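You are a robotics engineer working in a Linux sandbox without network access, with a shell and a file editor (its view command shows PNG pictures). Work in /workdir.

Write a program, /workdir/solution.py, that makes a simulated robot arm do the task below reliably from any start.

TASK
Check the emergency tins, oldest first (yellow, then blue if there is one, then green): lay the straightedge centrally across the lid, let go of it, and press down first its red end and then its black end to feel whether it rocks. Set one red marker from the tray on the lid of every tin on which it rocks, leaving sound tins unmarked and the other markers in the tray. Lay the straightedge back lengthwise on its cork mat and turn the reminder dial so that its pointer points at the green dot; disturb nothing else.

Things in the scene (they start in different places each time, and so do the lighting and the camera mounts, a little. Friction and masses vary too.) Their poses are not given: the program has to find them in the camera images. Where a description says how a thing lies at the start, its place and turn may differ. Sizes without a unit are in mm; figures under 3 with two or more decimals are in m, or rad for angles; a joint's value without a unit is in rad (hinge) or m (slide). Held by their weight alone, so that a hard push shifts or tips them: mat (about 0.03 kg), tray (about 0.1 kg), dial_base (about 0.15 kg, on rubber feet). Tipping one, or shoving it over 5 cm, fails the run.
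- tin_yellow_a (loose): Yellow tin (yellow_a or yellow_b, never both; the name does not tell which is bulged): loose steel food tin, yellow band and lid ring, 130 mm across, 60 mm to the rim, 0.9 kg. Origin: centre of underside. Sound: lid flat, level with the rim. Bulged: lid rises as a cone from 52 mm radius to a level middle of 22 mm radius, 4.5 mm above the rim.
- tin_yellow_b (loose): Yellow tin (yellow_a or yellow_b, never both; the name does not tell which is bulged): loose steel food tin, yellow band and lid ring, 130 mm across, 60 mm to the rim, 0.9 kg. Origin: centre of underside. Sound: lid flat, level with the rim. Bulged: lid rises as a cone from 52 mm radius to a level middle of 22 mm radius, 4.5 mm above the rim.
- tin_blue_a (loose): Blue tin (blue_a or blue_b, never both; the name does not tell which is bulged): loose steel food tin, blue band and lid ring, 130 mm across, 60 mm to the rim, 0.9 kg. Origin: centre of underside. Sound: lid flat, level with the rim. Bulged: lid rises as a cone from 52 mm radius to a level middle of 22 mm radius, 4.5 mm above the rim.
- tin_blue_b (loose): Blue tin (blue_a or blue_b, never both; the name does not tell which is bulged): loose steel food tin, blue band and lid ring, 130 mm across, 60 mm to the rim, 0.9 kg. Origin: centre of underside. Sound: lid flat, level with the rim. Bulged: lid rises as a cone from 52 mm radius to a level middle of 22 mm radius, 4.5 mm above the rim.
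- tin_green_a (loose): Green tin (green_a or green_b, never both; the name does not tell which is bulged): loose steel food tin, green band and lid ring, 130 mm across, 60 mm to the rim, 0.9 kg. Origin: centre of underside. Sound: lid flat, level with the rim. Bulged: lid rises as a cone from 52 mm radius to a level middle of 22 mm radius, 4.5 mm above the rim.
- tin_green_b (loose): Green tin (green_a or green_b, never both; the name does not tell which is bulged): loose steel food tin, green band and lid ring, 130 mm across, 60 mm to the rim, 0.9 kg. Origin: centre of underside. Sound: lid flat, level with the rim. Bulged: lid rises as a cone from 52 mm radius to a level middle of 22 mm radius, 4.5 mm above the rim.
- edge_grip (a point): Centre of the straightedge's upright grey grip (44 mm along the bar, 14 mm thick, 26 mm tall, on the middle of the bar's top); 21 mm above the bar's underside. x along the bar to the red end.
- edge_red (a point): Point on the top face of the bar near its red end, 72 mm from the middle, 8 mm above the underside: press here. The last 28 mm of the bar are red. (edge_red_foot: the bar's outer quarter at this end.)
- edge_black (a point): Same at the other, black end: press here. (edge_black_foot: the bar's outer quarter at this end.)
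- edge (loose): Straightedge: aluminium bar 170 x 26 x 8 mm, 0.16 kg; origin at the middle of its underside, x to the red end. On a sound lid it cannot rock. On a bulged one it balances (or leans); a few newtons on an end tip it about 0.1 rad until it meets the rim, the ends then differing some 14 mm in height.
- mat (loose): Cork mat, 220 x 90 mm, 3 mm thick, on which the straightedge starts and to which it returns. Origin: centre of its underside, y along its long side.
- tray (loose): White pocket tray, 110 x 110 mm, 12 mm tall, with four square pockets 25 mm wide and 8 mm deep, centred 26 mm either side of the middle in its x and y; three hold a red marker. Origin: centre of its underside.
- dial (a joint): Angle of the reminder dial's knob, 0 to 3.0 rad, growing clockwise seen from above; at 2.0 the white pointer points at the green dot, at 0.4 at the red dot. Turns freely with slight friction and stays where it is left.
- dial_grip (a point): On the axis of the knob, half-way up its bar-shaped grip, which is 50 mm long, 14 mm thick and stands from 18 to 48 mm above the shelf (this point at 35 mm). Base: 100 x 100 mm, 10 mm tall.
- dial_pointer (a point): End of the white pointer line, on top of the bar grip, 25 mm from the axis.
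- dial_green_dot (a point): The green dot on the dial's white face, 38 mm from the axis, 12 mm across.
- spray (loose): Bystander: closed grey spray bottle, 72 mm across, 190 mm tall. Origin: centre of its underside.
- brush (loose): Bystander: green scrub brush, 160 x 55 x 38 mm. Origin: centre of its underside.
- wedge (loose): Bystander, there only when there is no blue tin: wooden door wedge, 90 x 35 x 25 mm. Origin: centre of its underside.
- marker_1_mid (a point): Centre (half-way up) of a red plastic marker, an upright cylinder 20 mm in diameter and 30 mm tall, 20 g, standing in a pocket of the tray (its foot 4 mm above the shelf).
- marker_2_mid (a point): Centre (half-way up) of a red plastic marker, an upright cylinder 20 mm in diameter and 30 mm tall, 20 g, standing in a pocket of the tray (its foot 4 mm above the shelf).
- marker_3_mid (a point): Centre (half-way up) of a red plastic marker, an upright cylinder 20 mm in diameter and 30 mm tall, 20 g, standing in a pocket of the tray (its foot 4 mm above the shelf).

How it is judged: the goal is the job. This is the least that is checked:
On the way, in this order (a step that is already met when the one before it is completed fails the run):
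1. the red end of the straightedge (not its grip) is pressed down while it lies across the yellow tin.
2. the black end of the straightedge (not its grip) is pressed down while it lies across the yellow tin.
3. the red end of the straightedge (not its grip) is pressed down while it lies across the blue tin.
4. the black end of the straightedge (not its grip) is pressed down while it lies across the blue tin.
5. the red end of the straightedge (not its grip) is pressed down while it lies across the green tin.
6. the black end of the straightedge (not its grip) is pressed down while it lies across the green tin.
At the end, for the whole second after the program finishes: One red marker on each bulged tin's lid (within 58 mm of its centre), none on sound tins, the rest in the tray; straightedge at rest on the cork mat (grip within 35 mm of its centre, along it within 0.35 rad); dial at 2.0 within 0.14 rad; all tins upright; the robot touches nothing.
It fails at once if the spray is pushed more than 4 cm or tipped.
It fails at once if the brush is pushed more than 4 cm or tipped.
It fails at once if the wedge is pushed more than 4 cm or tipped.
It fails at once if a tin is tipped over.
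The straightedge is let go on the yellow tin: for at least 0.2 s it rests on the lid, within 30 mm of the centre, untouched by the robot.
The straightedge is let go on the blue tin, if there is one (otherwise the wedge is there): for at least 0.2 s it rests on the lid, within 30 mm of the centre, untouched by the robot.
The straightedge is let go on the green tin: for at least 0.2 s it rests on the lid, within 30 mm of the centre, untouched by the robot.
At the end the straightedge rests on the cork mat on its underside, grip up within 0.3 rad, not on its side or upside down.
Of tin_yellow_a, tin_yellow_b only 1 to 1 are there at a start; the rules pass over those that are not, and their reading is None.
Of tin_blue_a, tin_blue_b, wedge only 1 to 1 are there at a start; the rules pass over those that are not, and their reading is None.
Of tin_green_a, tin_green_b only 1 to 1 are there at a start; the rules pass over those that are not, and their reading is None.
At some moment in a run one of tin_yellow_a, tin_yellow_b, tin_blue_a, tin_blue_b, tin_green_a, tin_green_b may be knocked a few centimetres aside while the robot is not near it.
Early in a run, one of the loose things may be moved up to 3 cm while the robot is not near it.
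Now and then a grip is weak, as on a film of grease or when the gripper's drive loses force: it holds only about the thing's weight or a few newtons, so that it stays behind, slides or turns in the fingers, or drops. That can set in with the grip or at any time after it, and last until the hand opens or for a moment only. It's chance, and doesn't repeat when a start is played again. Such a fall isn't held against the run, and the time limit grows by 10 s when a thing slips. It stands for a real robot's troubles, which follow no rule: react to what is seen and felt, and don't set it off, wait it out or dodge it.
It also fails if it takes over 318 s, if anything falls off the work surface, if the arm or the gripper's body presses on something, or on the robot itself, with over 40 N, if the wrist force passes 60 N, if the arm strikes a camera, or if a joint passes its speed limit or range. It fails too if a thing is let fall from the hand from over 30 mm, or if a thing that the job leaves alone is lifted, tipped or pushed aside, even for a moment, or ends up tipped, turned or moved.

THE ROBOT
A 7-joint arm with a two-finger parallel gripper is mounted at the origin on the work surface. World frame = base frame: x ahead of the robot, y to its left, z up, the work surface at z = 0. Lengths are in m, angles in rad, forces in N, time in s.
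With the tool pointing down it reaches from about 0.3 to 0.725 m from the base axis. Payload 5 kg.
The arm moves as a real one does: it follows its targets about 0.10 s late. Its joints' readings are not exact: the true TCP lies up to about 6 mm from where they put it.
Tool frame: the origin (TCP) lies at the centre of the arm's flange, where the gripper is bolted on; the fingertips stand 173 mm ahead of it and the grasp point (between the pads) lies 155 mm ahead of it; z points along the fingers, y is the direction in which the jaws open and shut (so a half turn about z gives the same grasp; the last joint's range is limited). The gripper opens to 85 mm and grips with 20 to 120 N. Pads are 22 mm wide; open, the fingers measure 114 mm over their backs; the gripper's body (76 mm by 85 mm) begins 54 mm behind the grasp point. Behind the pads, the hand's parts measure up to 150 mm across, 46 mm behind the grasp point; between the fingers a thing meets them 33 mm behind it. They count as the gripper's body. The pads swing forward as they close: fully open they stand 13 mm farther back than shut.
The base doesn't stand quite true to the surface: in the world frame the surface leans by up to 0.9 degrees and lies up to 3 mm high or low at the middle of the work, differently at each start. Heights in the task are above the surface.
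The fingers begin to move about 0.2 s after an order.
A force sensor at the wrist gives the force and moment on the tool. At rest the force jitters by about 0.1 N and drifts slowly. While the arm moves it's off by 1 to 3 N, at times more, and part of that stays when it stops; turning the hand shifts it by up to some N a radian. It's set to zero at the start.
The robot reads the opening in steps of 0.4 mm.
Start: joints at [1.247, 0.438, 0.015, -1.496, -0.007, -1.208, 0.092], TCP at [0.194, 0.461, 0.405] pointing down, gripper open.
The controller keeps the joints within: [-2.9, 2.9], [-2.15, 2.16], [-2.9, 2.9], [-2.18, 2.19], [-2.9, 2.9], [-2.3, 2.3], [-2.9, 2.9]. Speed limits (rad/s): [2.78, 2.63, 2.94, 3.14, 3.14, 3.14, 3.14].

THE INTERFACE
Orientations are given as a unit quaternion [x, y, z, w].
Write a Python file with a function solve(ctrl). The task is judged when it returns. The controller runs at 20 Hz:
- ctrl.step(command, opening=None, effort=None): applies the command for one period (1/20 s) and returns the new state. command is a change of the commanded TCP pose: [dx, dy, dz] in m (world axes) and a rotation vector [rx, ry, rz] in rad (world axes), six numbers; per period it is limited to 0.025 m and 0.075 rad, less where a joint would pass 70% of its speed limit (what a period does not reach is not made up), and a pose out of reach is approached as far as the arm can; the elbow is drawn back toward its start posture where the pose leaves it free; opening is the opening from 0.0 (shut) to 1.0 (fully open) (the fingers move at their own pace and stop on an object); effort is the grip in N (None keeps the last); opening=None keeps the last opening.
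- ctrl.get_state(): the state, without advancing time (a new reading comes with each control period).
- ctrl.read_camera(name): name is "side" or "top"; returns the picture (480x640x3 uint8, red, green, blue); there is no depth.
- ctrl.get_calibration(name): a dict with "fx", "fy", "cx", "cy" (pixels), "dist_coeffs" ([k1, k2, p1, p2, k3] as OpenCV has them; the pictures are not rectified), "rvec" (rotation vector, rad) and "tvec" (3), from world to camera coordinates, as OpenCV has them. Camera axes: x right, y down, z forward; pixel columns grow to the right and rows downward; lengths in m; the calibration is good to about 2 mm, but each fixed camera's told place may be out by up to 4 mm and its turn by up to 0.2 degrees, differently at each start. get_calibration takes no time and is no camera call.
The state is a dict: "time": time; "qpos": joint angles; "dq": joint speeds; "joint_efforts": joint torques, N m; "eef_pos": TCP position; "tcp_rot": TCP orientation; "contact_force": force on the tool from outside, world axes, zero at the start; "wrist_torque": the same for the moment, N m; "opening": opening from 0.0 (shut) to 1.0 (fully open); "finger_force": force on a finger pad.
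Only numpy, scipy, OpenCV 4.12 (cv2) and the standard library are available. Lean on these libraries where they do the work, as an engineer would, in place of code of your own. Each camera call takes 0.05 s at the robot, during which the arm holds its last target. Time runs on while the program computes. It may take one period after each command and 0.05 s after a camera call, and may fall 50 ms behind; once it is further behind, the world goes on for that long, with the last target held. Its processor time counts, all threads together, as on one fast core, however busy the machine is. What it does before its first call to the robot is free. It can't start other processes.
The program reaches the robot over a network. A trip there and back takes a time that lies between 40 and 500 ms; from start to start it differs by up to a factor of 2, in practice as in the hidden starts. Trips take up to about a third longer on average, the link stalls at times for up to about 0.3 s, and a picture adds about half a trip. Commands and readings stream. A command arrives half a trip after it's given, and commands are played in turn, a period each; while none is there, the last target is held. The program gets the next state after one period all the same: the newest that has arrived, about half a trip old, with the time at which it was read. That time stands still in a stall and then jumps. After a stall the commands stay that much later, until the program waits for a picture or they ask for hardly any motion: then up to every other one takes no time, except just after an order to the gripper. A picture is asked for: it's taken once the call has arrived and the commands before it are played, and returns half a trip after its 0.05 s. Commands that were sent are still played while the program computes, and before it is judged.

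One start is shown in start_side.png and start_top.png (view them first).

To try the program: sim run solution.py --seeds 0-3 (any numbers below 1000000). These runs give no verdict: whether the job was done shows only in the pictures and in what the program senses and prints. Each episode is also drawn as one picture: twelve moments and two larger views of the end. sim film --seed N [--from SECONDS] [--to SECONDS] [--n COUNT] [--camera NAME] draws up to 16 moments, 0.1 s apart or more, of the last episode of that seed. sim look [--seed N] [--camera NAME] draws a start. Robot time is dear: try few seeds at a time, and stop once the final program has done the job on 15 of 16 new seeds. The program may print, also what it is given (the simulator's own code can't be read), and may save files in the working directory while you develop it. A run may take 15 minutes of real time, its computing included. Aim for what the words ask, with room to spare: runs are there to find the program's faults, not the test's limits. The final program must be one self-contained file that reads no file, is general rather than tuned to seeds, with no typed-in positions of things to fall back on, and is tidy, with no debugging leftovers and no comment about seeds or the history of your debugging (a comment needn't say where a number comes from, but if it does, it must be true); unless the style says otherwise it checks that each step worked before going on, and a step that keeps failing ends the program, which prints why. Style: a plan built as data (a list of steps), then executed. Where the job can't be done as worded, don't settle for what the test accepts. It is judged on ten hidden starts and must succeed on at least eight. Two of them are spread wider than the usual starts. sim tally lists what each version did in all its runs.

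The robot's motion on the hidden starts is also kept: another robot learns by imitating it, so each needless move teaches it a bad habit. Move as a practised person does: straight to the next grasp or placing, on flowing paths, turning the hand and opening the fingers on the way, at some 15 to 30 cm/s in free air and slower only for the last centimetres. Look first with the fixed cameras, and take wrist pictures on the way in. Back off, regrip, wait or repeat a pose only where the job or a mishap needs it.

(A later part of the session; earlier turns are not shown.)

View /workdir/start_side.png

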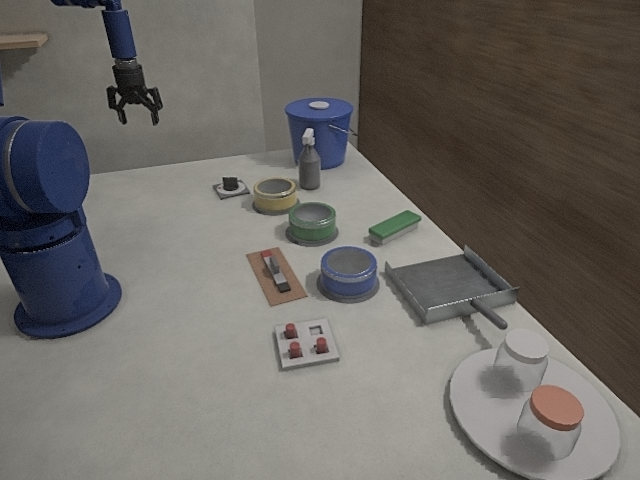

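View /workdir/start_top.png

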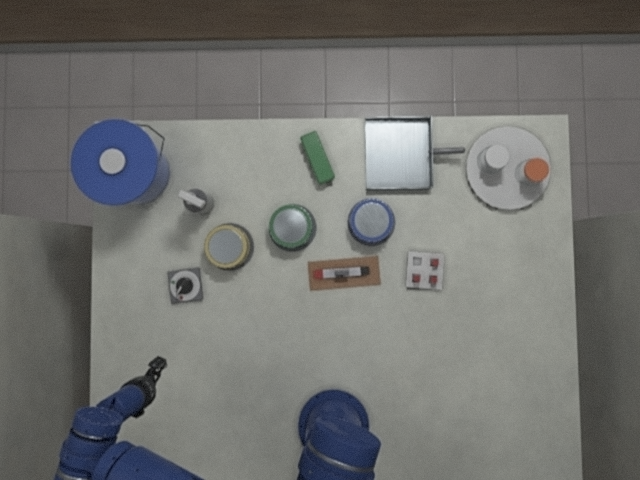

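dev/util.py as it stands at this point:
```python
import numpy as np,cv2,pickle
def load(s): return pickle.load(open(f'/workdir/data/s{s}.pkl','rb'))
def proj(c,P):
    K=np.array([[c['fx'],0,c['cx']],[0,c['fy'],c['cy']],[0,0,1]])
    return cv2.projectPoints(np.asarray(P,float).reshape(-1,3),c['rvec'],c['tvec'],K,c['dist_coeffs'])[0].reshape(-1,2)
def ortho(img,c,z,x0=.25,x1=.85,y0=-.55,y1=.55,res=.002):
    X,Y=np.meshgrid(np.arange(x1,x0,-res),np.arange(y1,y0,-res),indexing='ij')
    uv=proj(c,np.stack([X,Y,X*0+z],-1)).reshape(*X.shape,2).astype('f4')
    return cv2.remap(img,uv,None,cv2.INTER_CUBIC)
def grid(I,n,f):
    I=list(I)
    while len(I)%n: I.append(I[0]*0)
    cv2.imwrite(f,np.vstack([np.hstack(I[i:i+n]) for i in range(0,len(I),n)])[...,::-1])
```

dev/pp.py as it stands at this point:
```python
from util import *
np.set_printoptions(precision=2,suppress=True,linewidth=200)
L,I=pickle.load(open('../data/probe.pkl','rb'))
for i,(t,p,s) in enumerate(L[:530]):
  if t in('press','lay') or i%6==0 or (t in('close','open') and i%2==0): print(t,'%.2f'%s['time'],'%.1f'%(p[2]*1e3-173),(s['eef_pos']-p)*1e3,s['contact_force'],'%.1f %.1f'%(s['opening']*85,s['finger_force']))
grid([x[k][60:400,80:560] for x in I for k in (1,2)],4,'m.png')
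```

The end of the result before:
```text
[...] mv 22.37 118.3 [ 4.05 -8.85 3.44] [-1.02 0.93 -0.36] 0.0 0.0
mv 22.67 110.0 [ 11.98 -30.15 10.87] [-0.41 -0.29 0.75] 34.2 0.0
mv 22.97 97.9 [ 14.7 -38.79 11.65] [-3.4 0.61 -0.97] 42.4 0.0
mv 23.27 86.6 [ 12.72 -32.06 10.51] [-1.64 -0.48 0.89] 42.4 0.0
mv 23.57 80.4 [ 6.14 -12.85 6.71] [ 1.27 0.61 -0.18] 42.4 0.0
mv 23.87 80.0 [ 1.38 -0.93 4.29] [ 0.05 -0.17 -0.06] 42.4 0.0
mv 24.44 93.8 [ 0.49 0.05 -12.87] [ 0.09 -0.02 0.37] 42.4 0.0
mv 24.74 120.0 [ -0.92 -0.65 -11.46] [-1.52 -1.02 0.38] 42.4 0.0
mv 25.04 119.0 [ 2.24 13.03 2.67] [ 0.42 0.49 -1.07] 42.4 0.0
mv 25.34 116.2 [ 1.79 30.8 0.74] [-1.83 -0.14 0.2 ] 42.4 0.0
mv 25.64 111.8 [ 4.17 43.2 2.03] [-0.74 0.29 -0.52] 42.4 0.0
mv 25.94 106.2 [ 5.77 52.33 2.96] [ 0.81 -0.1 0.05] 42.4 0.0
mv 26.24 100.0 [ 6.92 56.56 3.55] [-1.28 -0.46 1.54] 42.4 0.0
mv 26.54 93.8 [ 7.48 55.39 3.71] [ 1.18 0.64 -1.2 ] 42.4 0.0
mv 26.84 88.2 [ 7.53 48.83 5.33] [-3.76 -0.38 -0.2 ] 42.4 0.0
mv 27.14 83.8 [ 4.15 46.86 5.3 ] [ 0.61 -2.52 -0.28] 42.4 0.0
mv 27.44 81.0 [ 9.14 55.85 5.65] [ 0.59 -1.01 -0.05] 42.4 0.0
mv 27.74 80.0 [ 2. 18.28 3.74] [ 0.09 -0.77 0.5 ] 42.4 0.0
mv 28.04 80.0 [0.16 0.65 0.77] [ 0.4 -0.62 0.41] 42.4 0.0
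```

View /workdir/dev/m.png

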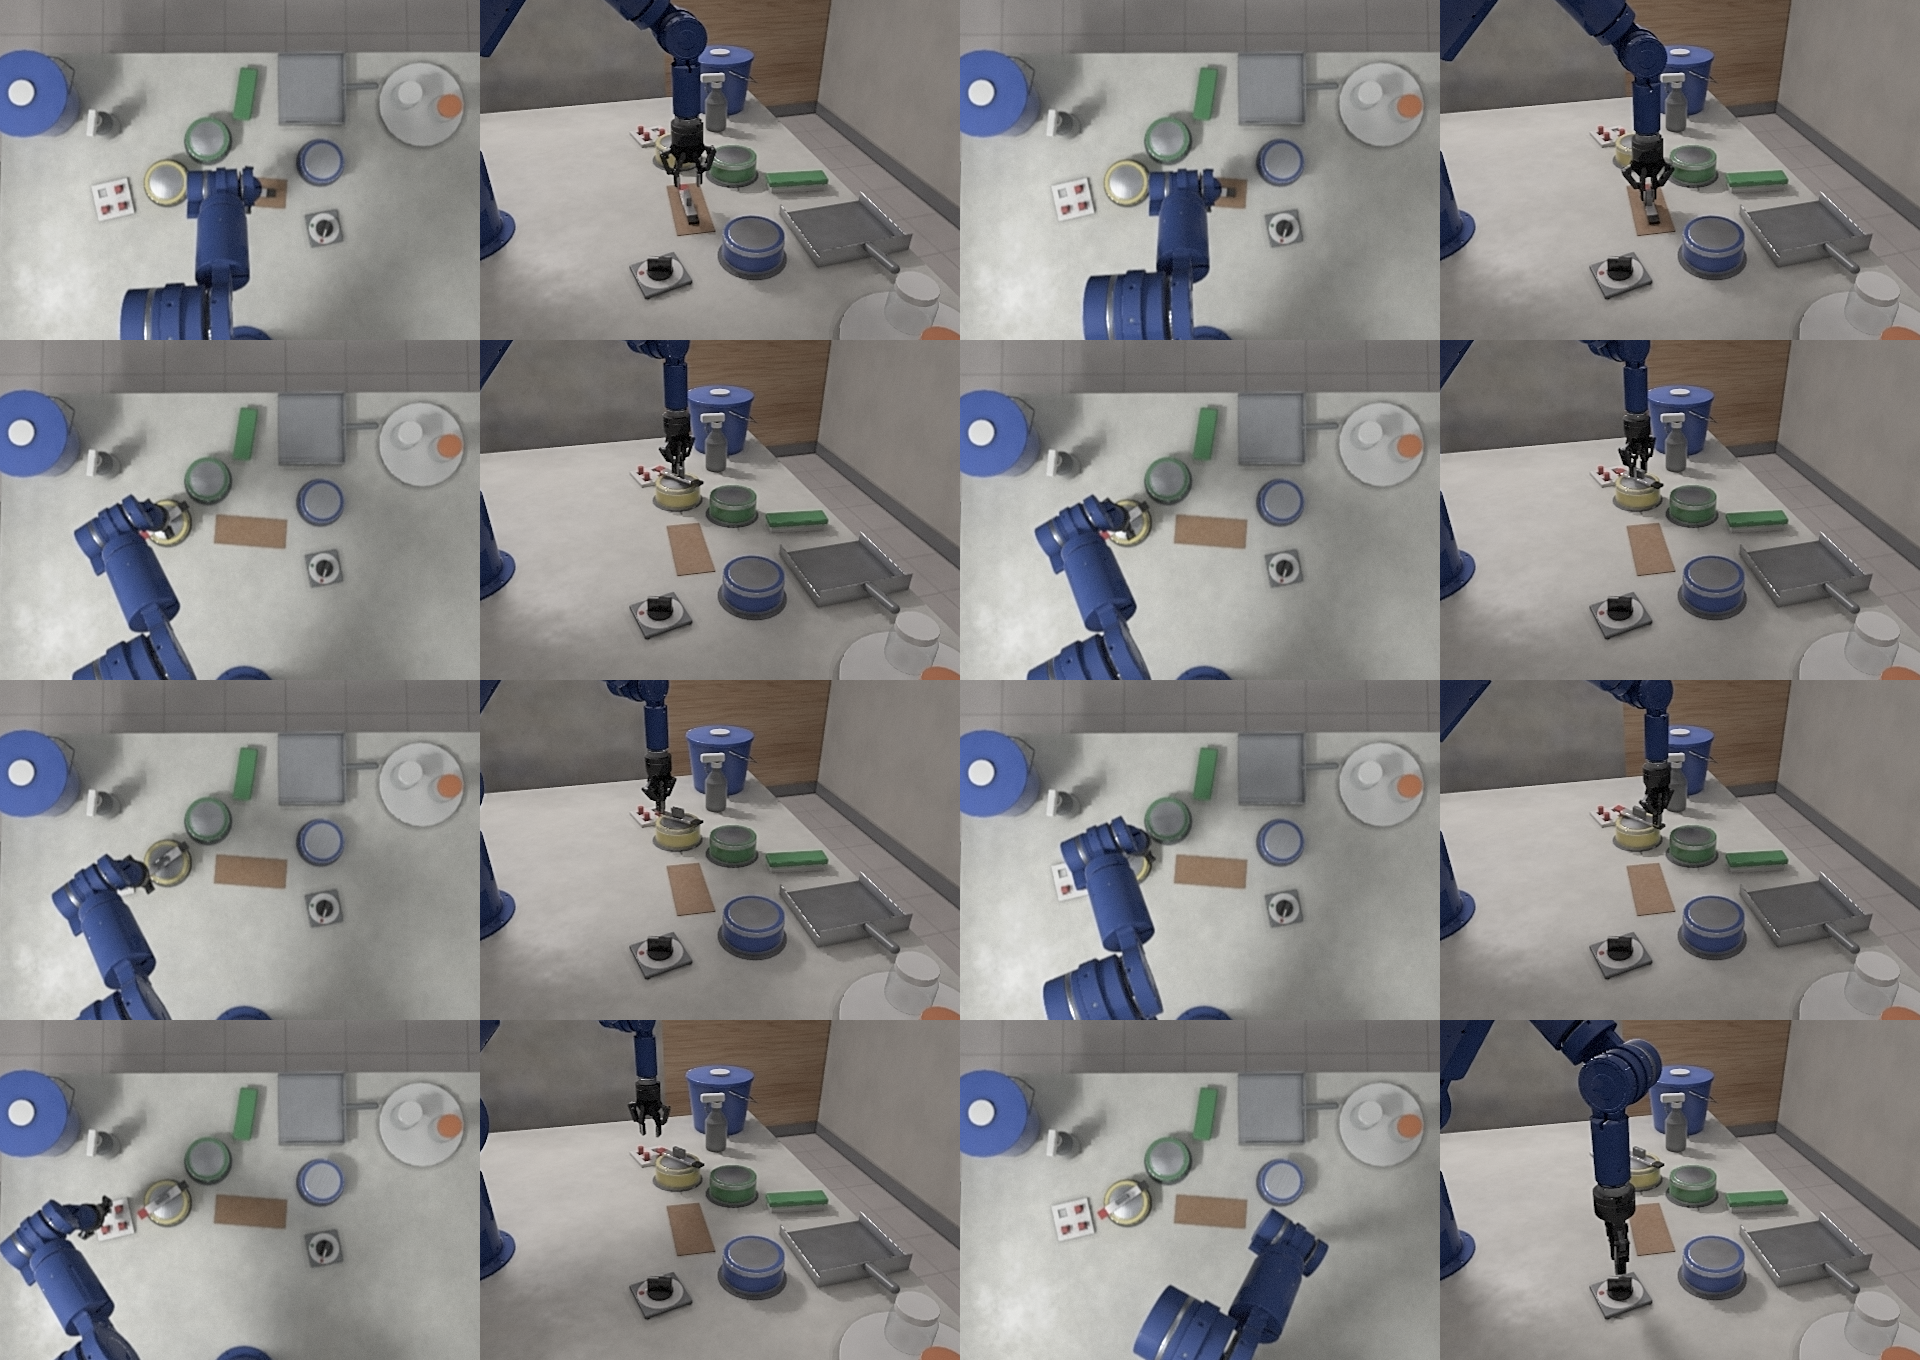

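```bash
cd /workdir/dev; cat > pz.py <<'E'
from util import *
from scipy.spatial.transform import Rotation as Ro
np.set_printoptions(precision=3,suppress=True,linewidth=200)
L,I=pickle.load(open('../data/probe.pkl','rb'))
print(np.array([s['finger_force'] for t,p,s in L if 13.9<s['time']<15 or 19.3<s['time']<20.2]))
d=load(0);c=d['cal_side'];O=[]
for n,top,side,s in [('s',0,d['side'][0],d['state'])]+I:
    R=Ro.from_quat(s['tcp_rot']);p=s['eef_pos']
    u,v=np.round(proj(c,p+R.apply([0,0,.16]))[0]).astype(int)
    im=cv2.resize(side[v-40:v+40,u-40:u+40],None,fx=7,fy=7,interpolation=cv2.INTER_CUBIC);im=(255*(im/255)**.7).astype('u1')
    for sg in(1,-1):
        w=s['opening']*.0425
        P=[[x,sg*(w+y),z] for x in(-.011,.011) for y in(0,.0075) for z in(.135,.173)]
        q=(proj(c,p+R.apply(P))-[u-40,v-40]+.5)*7
        cv2.polylines(im,[cv2.convexHull(q.astype('i4'))],True,(0,255,0))
    O.append(im)
grid(O,3,'z.png')
H=np.zeros((256,180))
for s in range(40):
    d=load(s);o=ortho(d['top'][0],d['cal_top'],0,.3,.75).astype('f4');o=o/np.median(o.reshape(-1,3),0)*128
    h=cv2.cvtColor(np.clip(o,0,255).astype('u1'),cv2.COLOR_RGB2HSV);np.add.at(H,(h[...,1],h[...,0]),1)
im=cv2.resize(np.clip(np.log1p(H)*30,0,255).astype('u1'),(1080,512),interpolation=0)
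for k in range(0,360,20):cv2.putText(im,str(k),(k*3,500),0,.4,255)
cv2.imwrite('m.png',im)
E
python3 pz.py
```

View /workdir/dev/z.png

View /workdir/dev/m.png

```text
[0.    0.    0.    0.    0.    0.    0.    0.    0.    0.    0.    0.    0.    0.    0.229 0.206 0.202 0.237 0.23  0.221 0.213 0.211 0.    0.    0.    0.    0.    0.    0.    0.    0.    0.    0.
 0.    0.114 0.228 0.247 0.269 0.337 0.428]
```

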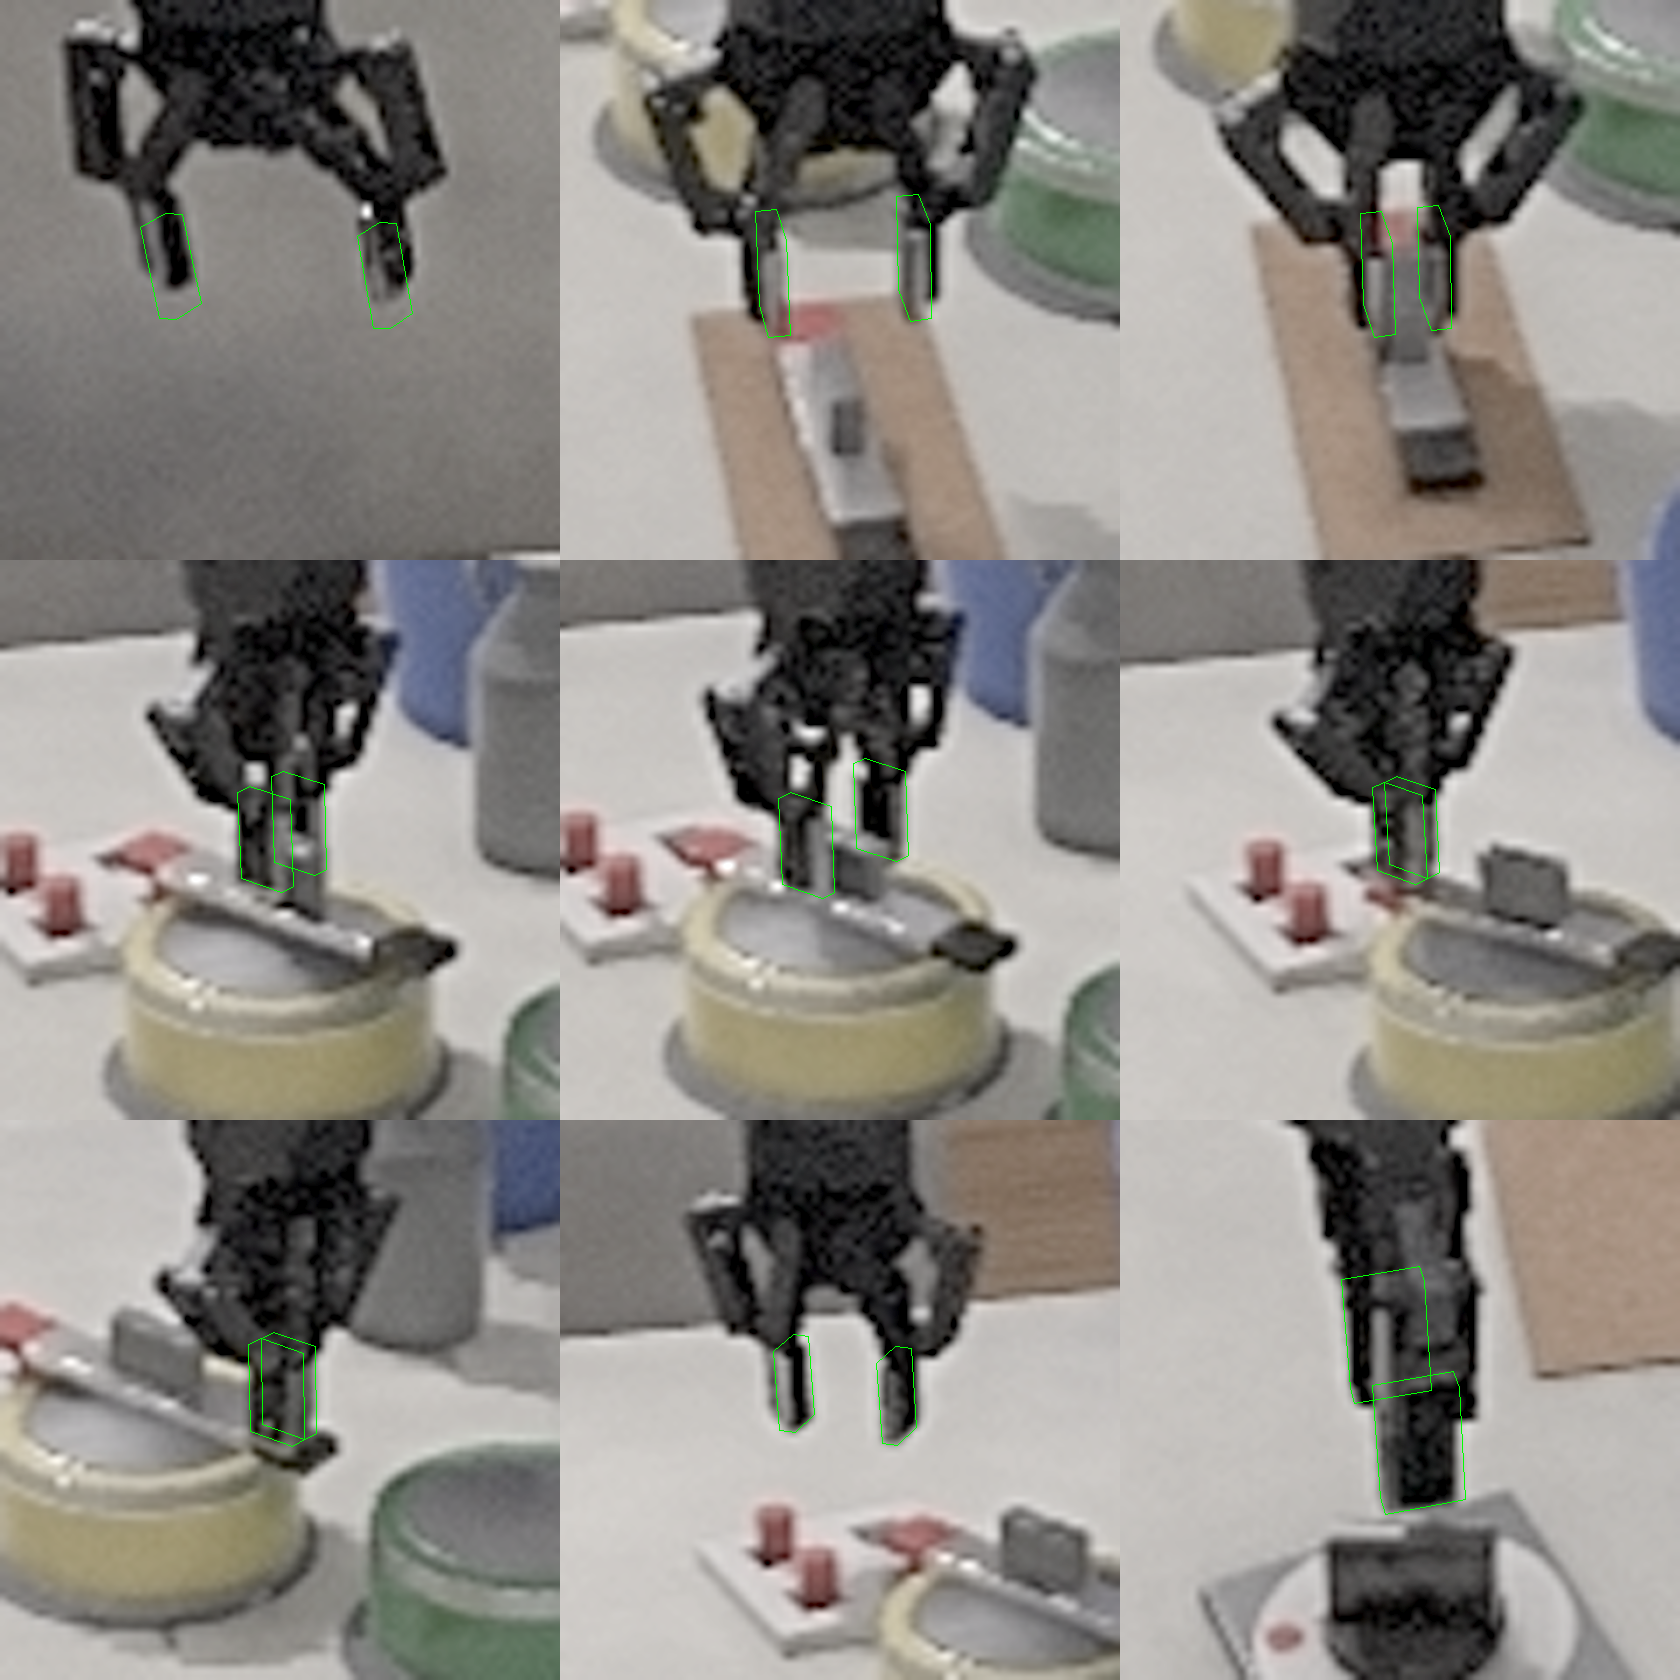

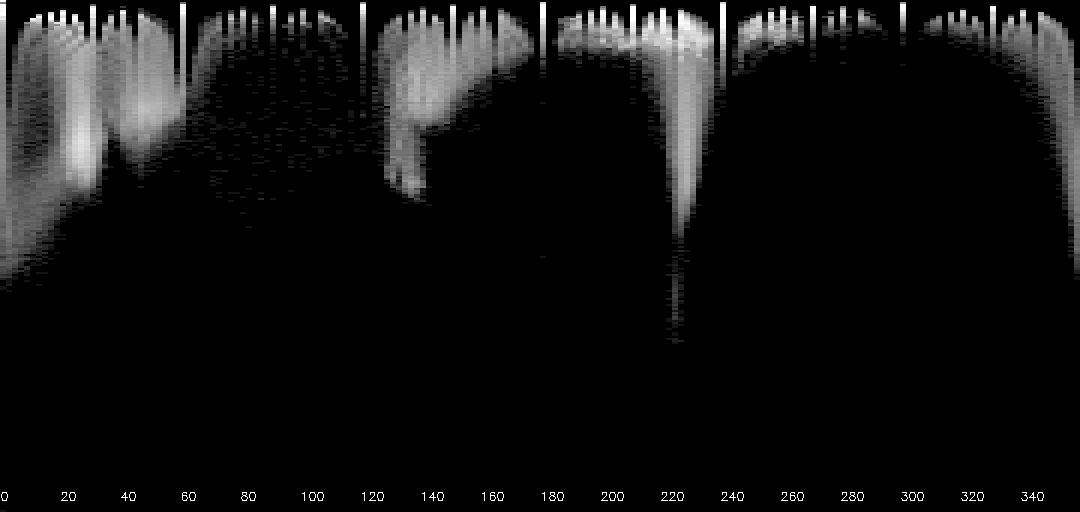

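```bash
cd /workdir/dev; cat > p1.py <<'E'
"""Check the emergency tins with a straightedge, mark the bulged ones and set the reminder dial.

Things are found by fitting the outlines of simple solids to the two fixed cameras' pictures.
Whether the straightedge rocks is felt: on a bulged lid its end gives way for some millimetres
between the fingertips' first touch and the firm stop.

Two frames are used.  Seen things live in the *map* frame (the top camera's x and y, z above the
surface); the arm moves in the *robot* frame.  They differ by a few millimetres: see Registration.
"""
from collections import namedtuple
from itertools import product

import cv2
import numpy as np
from scipy.ndimage import convolve1d
from scipy.spatial.transform import Rotation, Slerp

# ---------------------------------------------------------------- geometry

UP = np.array([0.0, 0.0, 1.0])
AREA_X, AREA_Y = (0.22, 0.86), (-0.62, 0.62)     # the part of the surface that is searched
TIN_ORDER = ("yellow", "blue", "green")
TIN_RADIUS, TIN_HEIGHT, BULGE = 0.065, 0.060, 0.0045
BAR_THICKNESS, GRIP_TOP = 0.008, 0.034
MAT_THICKNESS = 0.003
MARKER_RADIUS, MARKER_HEIGHT, POCKET_FLOOR = 0.010, 0.030, 0.004
KNOB_TOP = 0.048
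SPRAY_RADIUS, SPRAY_HEIGHT = 0.036, 0.190
FINGER_LENGTH, FULL_GAP = 0.173, 0.085

Pose = namedtuple("Pose", "p R")
Part = namedtuple("Part", "corners channel weight")   # convex; weight < 0: paler than around it


def turn(yaw):
    return Rotation.from_rotvec(yaw * UP)


def level_pose(xy, z, yaw=0.0):
    return Pose(np.array([xy[0], xy[1], z]), turn(yaw))


def heading(R):
    x = R.apply([1.0, 0.0, 0.0])
    return np.arctan2(x[1], x[0])


def wrap(angle):
    return (angle + np.pi) % (2 * np.pi) - np.pi


def at_height(p, z):
    return np.array([p[0], p[1], z])


def apart(p, q):
    """Horizontal distance."""
    return np.hypot(p[0] - q[0], p[1] - q[1])


def unit(v):
    return v / np.linalg.norm(v)


def box(xs, ys, zs):
    return np.array(list(product(xs, ys, zs)), float)


def cylinder(radius, zs, x=0.0, y=0.0):
    angles = np.linspace(0, 2 * np.pi, 32 if radius > 0.02 else 12, endpoint=False)
    return np.array([(x + radius * np.cos(a), y + radius * np.sin(a), z) for z in zs for a in angles])


def lattice(reach, step, axes=np.eye(3)[:2]):
    """Offsets on a regular grid along the given axes."""
    ticks = np.arange(-round(reach / step), round(reach / step) + 1) * step
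    return np.stack(np.meshgrid(*[ticks] * len(axes)), -1).reshape(-1, len(axes)) @ axes


TIN = {colour: [Part(cylinder(TIN_RADIUS, (0.003, TIN_HEIGHT)), colour, 1),
                Part(cylinder(0.052, (TIN_HEIGHT,)), colour, -1)] for colour in TIN_ORDER}
EDGE = [Part(box((0.057, 0.085), (-0.013, 0.013), (0, BAR_THICKNESS)), "red", 3),
        Part(box((-0.085, -0.057), (-0.013, 0.013), (0, BAR_THICKNESS)), "black", 3),
        Part(box((-0.085, 0.057), (-0.013, 0.013), (0, BAR_THICKNESS)), "cork", -0.5)]
MAT = [Part(box((-0.110, 0.110), (-0.045, 0.045), (MAT_THICKNESS,)), "cork", 1)]   # x along it
MARKER = [Part(cylinder(MARKER_RADIUS, (-MARKER_HEIGHT / 2, MARKER_HEIGHT / 2)), "red", 1)]
DIAL_FACE = [Part(cylinder(0.047, (0.011,)), "light", 1),
             Part(cylinder(0.026, (0.011, 0.018)), "light", -1)]
DIAL = DIAL_FACE + [                                                                # x to the green dot
    Part(turn(2.0).apply(box((-0.05, 0.05), (-0.05, 0.05), (0.002, 0.010))), "light", -1),
    Part(cylinder(0.006, (0.011,), 0.038), "green", 3),
    Part(turn(1.6).apply(cylinder(0.006, (0.011,), 0.038)), "red", 3)]
KNOB = [Part(box((0.003, 0.025), (-0.003, 0.003), (KNOB_TOP,)), "light", 3),        # x along the pointer
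        Part(box((-0.025, 0.025), (-0.007, 0.007), (0.018, KNOB_TOP)), "light", -1)]
SPRAY = [Part(np.vstack([cylinder(SPRAY_RADIUS, (0, 0.115)), cylinder(0.014, (0.150,))]), "light", -1),
         Part(cylinder(0.014, (0.160, SPRAY_HEIGHT)), "light", 1)]


class Mishap(Exception):
    """A step did not work out and may be tried again."""


# ---------------------------------------------------------------- seeing

class Registration:
    """Kalman estimate of the small displacements from the map to the side camera and to the arm.

    Both share the top camera's error and the lean of the surface, and each adds its own.
    """

    CENTRE = np.array([0.55, 0.0, 0.0])

    def __init__(self, side_camera_place):
        self.eye = side_camera_place
        shared = [0.003, 0.003, 0.002, 0.008, 0.008, 0.002, 0.004]
        side = [0.002] * 3 + [0.002] * 3
        arm = [0.0025] * 3 + [0.004] * 3
        self.cov = np.diag(np.square(shared + side + arm))
        self.mean = np.zeros(len(self.cov))

    def _bases(self, p):
        def rigid(pivot):
            return np.hstack([np.eye(3), np.cross(np.eye(3), p - pivot).T])
        shared = np.column_stack([rigid(self.CENTRE), at_height(p - self.CENTRE, 0)])
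        none = np.zeros((3, 6))
        return np.hstack([shared, rigid(self.eye), none]), np.hstack([shared, none, rigid(self.CENTRE)])

    def _update(self, H, surprise, sigma):
        S = H @ self.cov @ H.T + sigma ** 2 * np.eye(len(H))
        if surprise @ np.linalg.solve(S, surprise) < 25:
            gain = self.cov @ H.T @ np.linalg.inv(S)
            self.mean += gain @ surprise
            self.cov -= gain @ H @ self.cov

    def across_sight(self, p):
        """The two directions in which the side camera can tell where p is."""
        ray = unit(p - self.eye)
        right = unit(np.cross(ray, UP))
        return np.array([right, np.cross(right, ray)])

    def to_side(self, p):
        return p + self._bases(p)[0] @ self.mean

    def to_robot(self, p):
        return p + self._bases(p)[1] @ self.mean

    def to_map(self, p):
        return p - self._bases(p)[1] @ self.mean

    def saw_thing(self, p, seen):
        axes = self.across_sight(p)
        self._update(axes @ self._bases(p)[0], axes @ (seen - p), 0.0012)

    def saw_hand(self, p, seen):
        axes = self.across_sight(p)
        self._update(axes @ np.subtract(*self._bases(p)), axes @ (seen - p), 0.001)

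    def touched(self, tip, height):
        p = self.to_map(tip)
        self._update(self._bases(p)[1][2:], p[2:] - height, 0.0008)


class Camera:
    """Pinhole model of a fixed camera, for its undistorted pictures."""

    def __init__(self, cal):
        self.K = np.array([[cal["fx"], 0, cal["cx"]], [0, cal["fy"], cal["cy"]], [0, 0, 1]])
        R = Rotation.from_rotvec(np.array(cal["rvec"], float).ravel()).as_matrix()
        self.KR = self.K @ R
        self.place = -R.T @ np.ravel(cal["tvec"])
        self.undistort = cv2.initUndistortRectifyMap(
            self.K, np.array(cal["dist_coeffs"], float), None, self.K, (640, 480), cv2.CV_16SC2)
        self.from_map = lambda p: p

    def project(self, points):
        q = (points - self.place) @ self.KR.T
        return (q[..., :2] / q[..., 2:]).astype(np.float32)

    def back_project(self, pixel, z):
        ray = np.linalg.solve(self.KR, [pixel[0], pixel[1], 1.0])
        return self.place + ray * (z - self.place[2]) / ray[2]


class View:
    """One picture, split on demand into channels that run from 0 to about 1."""

    HUES = {"red": (-4, 15), "cork": (25, 10), "yellow": (49, 15), "green": (140, 28), "blue": (223, 16)}

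    def __init__(self, camera, picture):
        self.camera = camera
        rgb = cv2.remap(picture, *camera.undistort, cv2.INTER_LINEAR)
        surface = camera.project(box(np.linspace(*AREA_X, 20), np.linspace(*AREA_Y, 30), (0,)))
        white = np.median(cv2.remap(rgb, surface[None], None, cv2.INTER_NEAREST)[0], axis=0)
        self.rgb = cv2.transform(rgb, np.diag(140 / np.maximum(white, 1)))
        self.hue, self.saturation, self.value = cv2.split(cv2.cvtColor(self.rgb, cv2.COLOR_RGB2HSV_FULL))
        self.channels = {}

    def channel(self, name):
        def ramp(image, xs, ys):
            return cv2.LUT(image, np.interp(np.arange(256), xs, ys).astype(np.float32))

        if name in self.channels:
            return self.channels[name]
        if name == "light":
            image = ramp(cv2.cvtColor(self.rgb, cv2.COLOR_RGB2GRAY), (0, 160, 255), (0, 1.6, 1.9))
        elif name == "black":
            image = ramp(self.value, (45, 125), (1, 0))
        else:
            hue, width = self.HUES[name]
            off = np.abs((np.arange(256) * 360 / 256 - hue + 180) % 360 - 180)
            image = (ramp(self.hue, np.arange(256), np.clip((width - off) / 10 + 0.5, 0, 1))
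                     * ramp(self.saturation, (20, 120), (0, 1)) * ramp(self.value, (25, 55), (0, 1)))
        self.channels[name] = image
        return image

    def contrast(self, model, pose, offsets):
        """Mean step in each part's channel across its outline, for the pose shifted by each offset."""
        origin = self.camera.from_map(pose.p)
        total, weight = np.zeros(len(offsets)), 0.0
        for part in model:
            corners = origin + pose.R.apply(part.corners)
            pixels = self.camera.project(corners)
            hull = cv2.convexHull(pixels, returnPoints=False).ravel()
            hull = np.append(hull, hull[0])
            sides = np.diff(pixels[hull], axis=0)
            lengths = np.hypot(*sides.T) + 1e-6
            run = np.append(0, np.cumsum(lengths))
            count = int(np.clip(run[-1], 16, 64))
            where = np.interp((np.arange(count) + 0.5) / count * run[-1], run, np.arange(len(run)))
            side, share = where.astype(int), (where % 1)[:, None]
            outline = corners[hull[side]] * (1 - share) + corners[hull[side + 1]] * share
            outward = (1.2 * sides[side, ::-1] * [1, -1] / lengths[side, None]).astype(np.float32)
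            spots = self.camera.project(outline + offsets[:, None])
            inside, outside = (cv2.remap(self.channel(part.channel), spots + sign * outward, None,
                                         cv2.INTER_LINEAR, borderMode=cv2.BORDER_REPLICATE)
                               for sign in (-1, 1))
            total += part.weight * run[-1] * np.tanh(2 * (inside - outside)).mean(axis=1)
            weight += abs(part.weight) * run[-1]
        return total / weight

    def blobs(self, name, z, least_pixels):
        """Patches of one colour as (middle, yaw of the long side) at height z, largest first."""
        mask = (self.channel(name) > 0.45).astype(np.uint8)
        contours = cv2.findContours(mask, cv2.RETR_EXTERNAL, cv2.CHAIN_APPROX_SIMPLE)[0]
        found = []
        for contour in sorted(contours, key=cv2.contourArea, reverse=True):
            if cv2.contourArea(contour) < least_pixels:
                break
            a, b, c, _ = (self.camera.back_project(q, z) for q in cv2.boxPoints(cv2.minAreaRect(contour)))
            middle, along = (a + c) / 2, max(b - a, c - b, key=np.linalg.norm)
            if AREA_X[0] < middle[0] < AREA_X[1] and AREA_Y[0] < middle[1] < AREA_Y[1]:
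                found.append((middle, np.arctan2(along[1], along[0])))
        return found

    def rings(self, name, z, inner, outer, count):
        """The places at height z where a ring stands out most from its middle."""
        step = 0.004
        xs, ys = np.meshgrid(np.arange(*AREA_X, step), np.arange(*AREA_Y, step))
        places = np.dstack([xs, ys, np.full_like(xs, z)])
        plan = cv2.remap(self.channel(name), self.camera.project(places), None, cv2.INTER_LINEAR)
        radii = np.linalg.norm(lattice(outer, step), axis=1)
        ring, middle = (radii > inner) & (radii < outer), radii < inner - step
        size = 2 * round(outer / step) + 1
        response = cv2.filter2D(plan, -1, (ring / ring.sum() - middle / middle.sum()).reshape(size, size))
        peaks = response == cv2.dilate(response, np.ones((15, 15), np.uint8))
        return places[peaks][np.argsort(-response[peaks])[:count]]


Fit = namedtuple("Fit", "pose score")


def fit(views, model, pose, reach, swing=0.0, axes=np.eye(3)[:2], pivot=UP, rounds=3):
    """Coarse-to-fine search within `reach` along `axes` and within `swing` about `pivot`."""
    step, twist = 0.004, 0.1
    for _ in range(rounds):
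        offsets = lattice(reach, step, axes)
        trials = []
        for spin in lattice(swing, twist, pivot[None]):
            turned = Pose(pose.p, Rotation.from_rotvec(spin) * pose.R)
            scores = np.mean([view.contrast(model, turned, offsets) for view in views], axis=0)
            trials.append(Fit(Pose(pose.p + offsets[scores.argmax()], turned.R), scores.max()))
        pose, score = best(trials)
        reach, swing, step, twist = min(reach, step), min(swing, twist * 2 / 3), step / 3, twist / 3
    return Fit(pose, score)


def best(fits):
    return max(fits, key=lambda f: f.score, default=Fit(None, -1.0))


def find_tin(top, colour):
    return best(fit([top], TIN[colour], level_pose(p, 0), 0.012)
                for p in top.rings(colour, TIN_HEIGHT, 0.052, TIN_RADIUS, 3))


def find_mat(top):
    return best(fit([top], MAT, level_pose(p, 0, yaw), 0.016, 0.1)
                for p, yaw in top.blobs("cork", MAT_THICKNESS, 300)[:2])


def find_edge_on_mat(views, mat):
    rough = best(fit(views, EDGE, Pose(mat.p + MAT_THICKNESS * UP, turn(flip) * mat.R), 0.032, 0.4, rounds=1)
                 for flip in (0, np.pi))
    return fit(views, EDGE, rough.pose, 0.004, 0.1)


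def find_markers(top, edge):
    z = POCKET_FLOOR + MARKER_HEIGHT / 2
    red_end = edge.p + edge.R.apply([0.071, 0, 0])
    fits = [fit([top], MARKER, level_pose(p, z), 0.004)
            for p, _ in top.blobs("red", z, 14) if apart(p, red_end) > 0.03]
    in_tray = [f for f in fits if sum(0.04 < apart(f.pose.p, g.pose.p) < 0.085 for g in fits) >= 2]
    return sorted(in_tray, key=lambda f: -f.score)[:3]


def find_dial(top):
    faces = sorted((fit([top], DIAL_FACE, level_pose(p, 0), 0.008, rounds=2)
                    for p in top.rings("light", 0.011, 0.028, 0.046, 8)), key=lambda f: -f.score)
    rough = best(fit([top], DIAL, face.pose, 0, np.pi, rounds=1) for face in faces[:2])
    return fit([top], DIAL, rough.pose, 0.004, 0.1)


def find_pointer(views, dial):
    rough = fit(views, KNOB, dial, 0, np.pi, rounds=1)
    return fit(views, KNOB, rough.pose, 0.001, 0.2)


def find_spray(views):
    tiles = box(np.arange(0.45, 0.9, 0.16), np.arange(-0.48, 0.5, 0.16), (0,))
    offsets = lattice(0.08, 0.008)
    scores = np.array([sum(view.contrast(SPRAY, level_pose(p, 0), offsets) for view in views) for p in tiles])
    return best(fit(views, SPRAY, level_pose(tiles[i] + offsets[scores[i].argmax()], 0), 0.012, rounds=2)
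                for i in np.argsort(-scores.max(axis=1))[:4])
E
cat > tp.py <<'E'
import os;os.environ['OPENBLAS_NUM_THREADS']='1'
from util import *
from p1 import *
import time,sys
np.set_printoptions(precision=1,suppress=True,linewidth=200)
O=[];Z=[];RES=[]
for s in range(40):
    d=load(s);t0=time.process_time()
    ct,cs=Camera(d['cal_top']),Camera(d['cal_side']);reg=Registration(cs.place);cs.from_map=reg.to_side
    top,side=View(ct,d['top'][0]),View(cs,d['side'][0])
    T=[(c,TIN[c],find_tin(top,c)) for c in TIN_ORDER];m=find_mat(top);e=find_edge_on_mat([top],m.pose);dl=find_dial(top)
    T+=[('mat',MAT,m),('edge',EDGE,e),('dial',DIAL,dl)]+[('mk',MARKER,f) for f in find_markers(top,e.pose)]
    out=''
    for n,M,f in T:
        g=fit([side],M,f.pose,.016,axes=reg.across_sight(f.pose.p))
        if f.score>.3 and g.score>.3: reg.saw_thing(f.pose.p,g.pose.p)
        out+=' %s %.2f/%.2f'%(n[:2],f.score,g.score)
    k=find_pointer([top,side],dl.pose);sp=find_spray([top,side]);t1=time.process_time()-t0
    for n,M,f in T:
        A=reg.across_sight(f.pose.p);g=fit([side],M,f.pose,.008,axes=A)
        if f.score>.3:RES.append((n,*(A@(g.pose.p-f.pose.p)*1e3)))
    a=lambda k:2-wrap(heading(k.pose.R)-heading(dl.pose.R))
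    d2=fit([side],DIAL,dl.pose,.004,.2)
    print(s,out,'knob %.2f %.2f %.2f (%.2f) d%.2f spray %.2f t%.2f'%(a(k),a(find_pointer([top],dl.pose)),a(find_pointer([side],dl.pose)),k.score,wrap(heading(d2.pose.R)-heading(dl.pose.R)),sp.score,t1),(reg.to_robot(e.pose.p)-e.pose.p)*1e3)
    im=cv2.resize(d['top'][0][130:330,120:520],None,fx=1,fy=1)
    for n,M,f in T+[('k',KNOB,k),('s',SPRAY,sp)]:
      if f.score>.3 or n in 'ks':
        for P in M: cv2.polylines(im,[cv2.convexHull(((ct.project(f.pose.p+f.pose.R.apply(P.corners))-[120,130])*16).astype('i4'))],True,(255,0,255),1,cv2.LINE_AA,4)
    O.append(im)
grid(O,5,'m.png')
for n in set(r[0] for r in RES):
    a=np.array([r[1:] for r in RES if r[0]==n]);print(n,a.mean(0),a.std(0),abs(a).max(0))
E
python3 tp.py
```

View /workdir/dev/m.png

```text
0  ye 0.47/0.24 bl 0.66/0.65 gr 0.43/0.19 ma 0.57/0.55 ed 0.70/0.65 di 0.56/0.55 mk 0.81/0.40 mk 0.80/0.50 mk 0.76/0.58 knob 0.59 0.56 0.63 (0.47) d0.00 spray 0.24 t0.38 [-1.2 -1.4  0.1]
1  ye 0.48/0.39 bl 0.68/0.42 gr 0.43/0.30 ma 0.67/0.63 ed 0.76/0.69 di 0.57/0.54 mk 0.84/0.82 mk 0.84/0.79 mk 0.83/0.78 knob 0.94 0.88 1.18 (0.35) d0.00 spray 0.38 t0.37 [ 1.9 -3.3 -1.3]
2  ye 0.55/0.24 bl 0.69/0.28 gr 0.44/0.14 ma 0.64/0.50 ed 0.73/0.47 di 0.57/0.57 mk 0.71/0.45 mk 0.70/0.50 mk 0.70/0.30 knob 0.61 0.64 0.61 (0.53) d0.00 spray 0.21 t0.37 [-1.9 -0.4  0.1]
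3  ye 0.56/0.18 bl 0.69/0.32 gr 0.43/0.13 ma 0.59/0.56 ed 0.70/0.64 di 0.54/0.50 mk 0.82/0.52 mk 0.81/0.57 mk 0.77/0.52 knob 0.33 0.17 0.33 (0.51) d0.00 spray 0.25 t0.37 [-0.  -1.2 -1.7]
4  ye 0.49/0.36 bl 0.07/0.10 gr 0.49/0.20 ma 0.56/0.57 ed 0.70/0.66 di 0.62/0.61 mk 0.82/0.65 mk 0.80/0.67 mk 0.80/0.66 knob 0.31 0.26 0.38 (0.54) d0.01 spray 0.30 t0.37 [1.  0.3 0.6]
5  ye 0.58/0.46 bl 0.73/0.52 gr 0.37/0.20 ma 0.60/0.59 ed 0.76/0.67 di 0.57/0.50 knob 0.62 0.60 0.62 (0.54) d0.00 spray 0.29 t0.36 [-0.1 -1.2 -0.1]
6  ye 0.50/0.41 bl 0.07/0.24 gr 0.22/0.41 ma 0.47/0.58 ed 0.59/0.65 di 0.43/0.50 mk 0.66/0.79 mk 0.64/0.78 mk 0.63/0.74 knob 0.49 0.39 0.80 (0.35) d0.00 spray 0.38 t0.37 [0.2 2.8 1.5]
7  ye 0.52/0.21 bl 0.72/0.67 gr 0.46/0.23 ma 0.58/0.54 ed 0.72/0.66 di 0.59/0.52 mk 0.84/0.75 mk 0.83/0.74 mk 0.82/0.70 knob 0.29 0.12 0.58 (0.38) d0.01 spray 0.24 t0.37 [-1.6  0.7  1.1]
8  ye 0.48/0.26 bl 0.66/0.41 gr 0.46/0.20 ma 0.58/0.48 ed 0.73/0.58 di 0.55/0.44 mk 0.82/0.71 mk 0.81/0.71 mk 0.77/0.71 knob 0.36 0.34 0.83 (0.38) d-0.01 spray 0.21 t0.38 [-0.4 -0.9 -1. ]
9  ye 0.51/0.24 bl 0.68/0.50 gr 0.42/0.12 ma 0.60/0.51 ed 0.75/0.58 di 0.51/0.46 knob 0.66 0.58 0.70 (0.51) d-0.01 spray 0.20 t0.37 [-4.   0.6 -0.3]
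10  ye 0.39/0.30 bl 0.03/0.01 gr 0.39/0.10 ma 0.53/0.39 ed 0.62/0.52 di 0.46/0.46 mk 0.68/0.28 mk 0.66/0.37 mk 0.65/0.24 knob 0.72 0.68 0.82 (0.29) d-0.01 spray 0.32 t0.38 [0.5 0.9 1. ]
11  ye 0.47/0.27 bl 0.72/0.39 gr 0.42/0.22 ma 0.58/0.41 ed 0.73/0.58 di 0.64/0.61 mk 0.80/0.61 mk 0.80/0.56 mk 0.79/0.56 knob 0.38 0.38 0.39 (0.55) d0.00 spray 0.20 t0.37 [ 2.9 -0.2  0.4]
12  ye 0.49/0.32 bl 0.61/0.71 gr 0.39/0.29 ma 0.65/0.61 ed 0.78/0.75 di 0.54/0.51 mk 0.78/0.78 mk 0.78/0.77 mk 0.72/0.78 knob 0.89 0.71 1.07 (0.40) d0.02 spray 0.18 t0.38 [-2.6  0.3  0.2]
13  ye 0.36/0.26 bl 0.02/0.09 gr 0.39/0.25 ma 0.56/0.60 ed 0.68/0.51 di 0.50/0.52 mk 0.73/0.69 mk 0.72/0.72 mk 0.70/0.61 knob 3.51 3.51 4.02 (0.38) d0.00 spray 0.22 t0.38 [-2.6  0.7 -0. ]
14  ye 0.56/0.28 bl 0.03/0.10 gr 0.45/0.43 ma 0.64/0.69 ed 0.76/0.73 di 0.61/0.68 mk 0.84/0.81 mk 0.82/0.81 mk 0.82/0.76 knob 0.88 0.88 0.86 (0.55) d-0.01 spray 0.27 t0.43 [ 0.6 -1.3 -0.6]
15  ye 0.36/0.43 bl 0.03/0.02 gr 0.21/0.28 ma 0.48/0.68 ed 0.60/0.69 di 0.55/0.71 knob 0.26 0.38 0.26 (0.56) d0.00 spray 0.28 t0.39 [-0.7 -2.9 -1.6]
16  ye 0.51/0.29 bl 0.08/0.15 gr 0.44/0.27 ma 0.59/0.65 ed 0.64/0.75 di 0.52/0.28 mk 0.72/0.84 mk 0.72/0.82 mk 0.70/0.83 knob 0.59 0.54 2.48 (0.36) d0.03 spray 0.20 t0.37 [1.5 2.1 2.1]
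17  ye 0.52/0.36 bl 0.60/0.43 gr 0.40/0.44 ma 0.54/0.63 ed 0.67/0.62 di 0.51/0.54 mk 0.71/0.68 mk 0.69/0.73 mk 0.68/0.65 knob 0.66 0.58 0.83 (0.42) d0.00 spray 0.30 t0.39 [ 1.6 -2.7 -2.6]
18  ye 0.47/0.26 bl 0.77/0.71 gr 0.45/0.49 ma 0.62/0.59 ed 0.70/0.69 di 0.59/0.64 mk 0.82/0.58 mk 0.81/0.59 mk 0.79/0.60 knob 0.57 0.56 0.57 (0.53) d0.02 spray 0.33 t0.38 [-0.9 -0.3 -0.1]
Traceback (most recent call last):
  File "/workdir/dev/tp.py", line 11, in <module>
    T=[(c,TIN[c],find_tin(top,c)) for c in TIN_ORDER];m=find_mat(top);e=find_edge_on_mat([top],m.pose);dl=find_dial(top)
                                                                        ~~~~~~~~~~~~~~~~^^^^^^^^^^^^^^
  File "/workdir/dev/p1.py", line 302, in find_edge_on_mat
    rough = best(fit(views, EDGE, Pose(mat.p + MAT_THICKNESS * UP, turn(flip) * mat.R), 0.032, 0.4, rounds=1)
  File "/workdir/dev/p1.py", line 288, in best
    return max(fits, key=lambda f: f.score, default=Fit(None, -1.0))
  File "/workdir/dev/p1.py", line 302, in <genexpr>
    rough = best(fit(views, EDGE, Pose(mat.p + MAT_THICKNESS * UP, turn(flip) * mat.R), 0.032, 0.4, rounds=1)
                                       ^^^^^
AttributeError: 'NoneType' object has no attribute 'p'
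```

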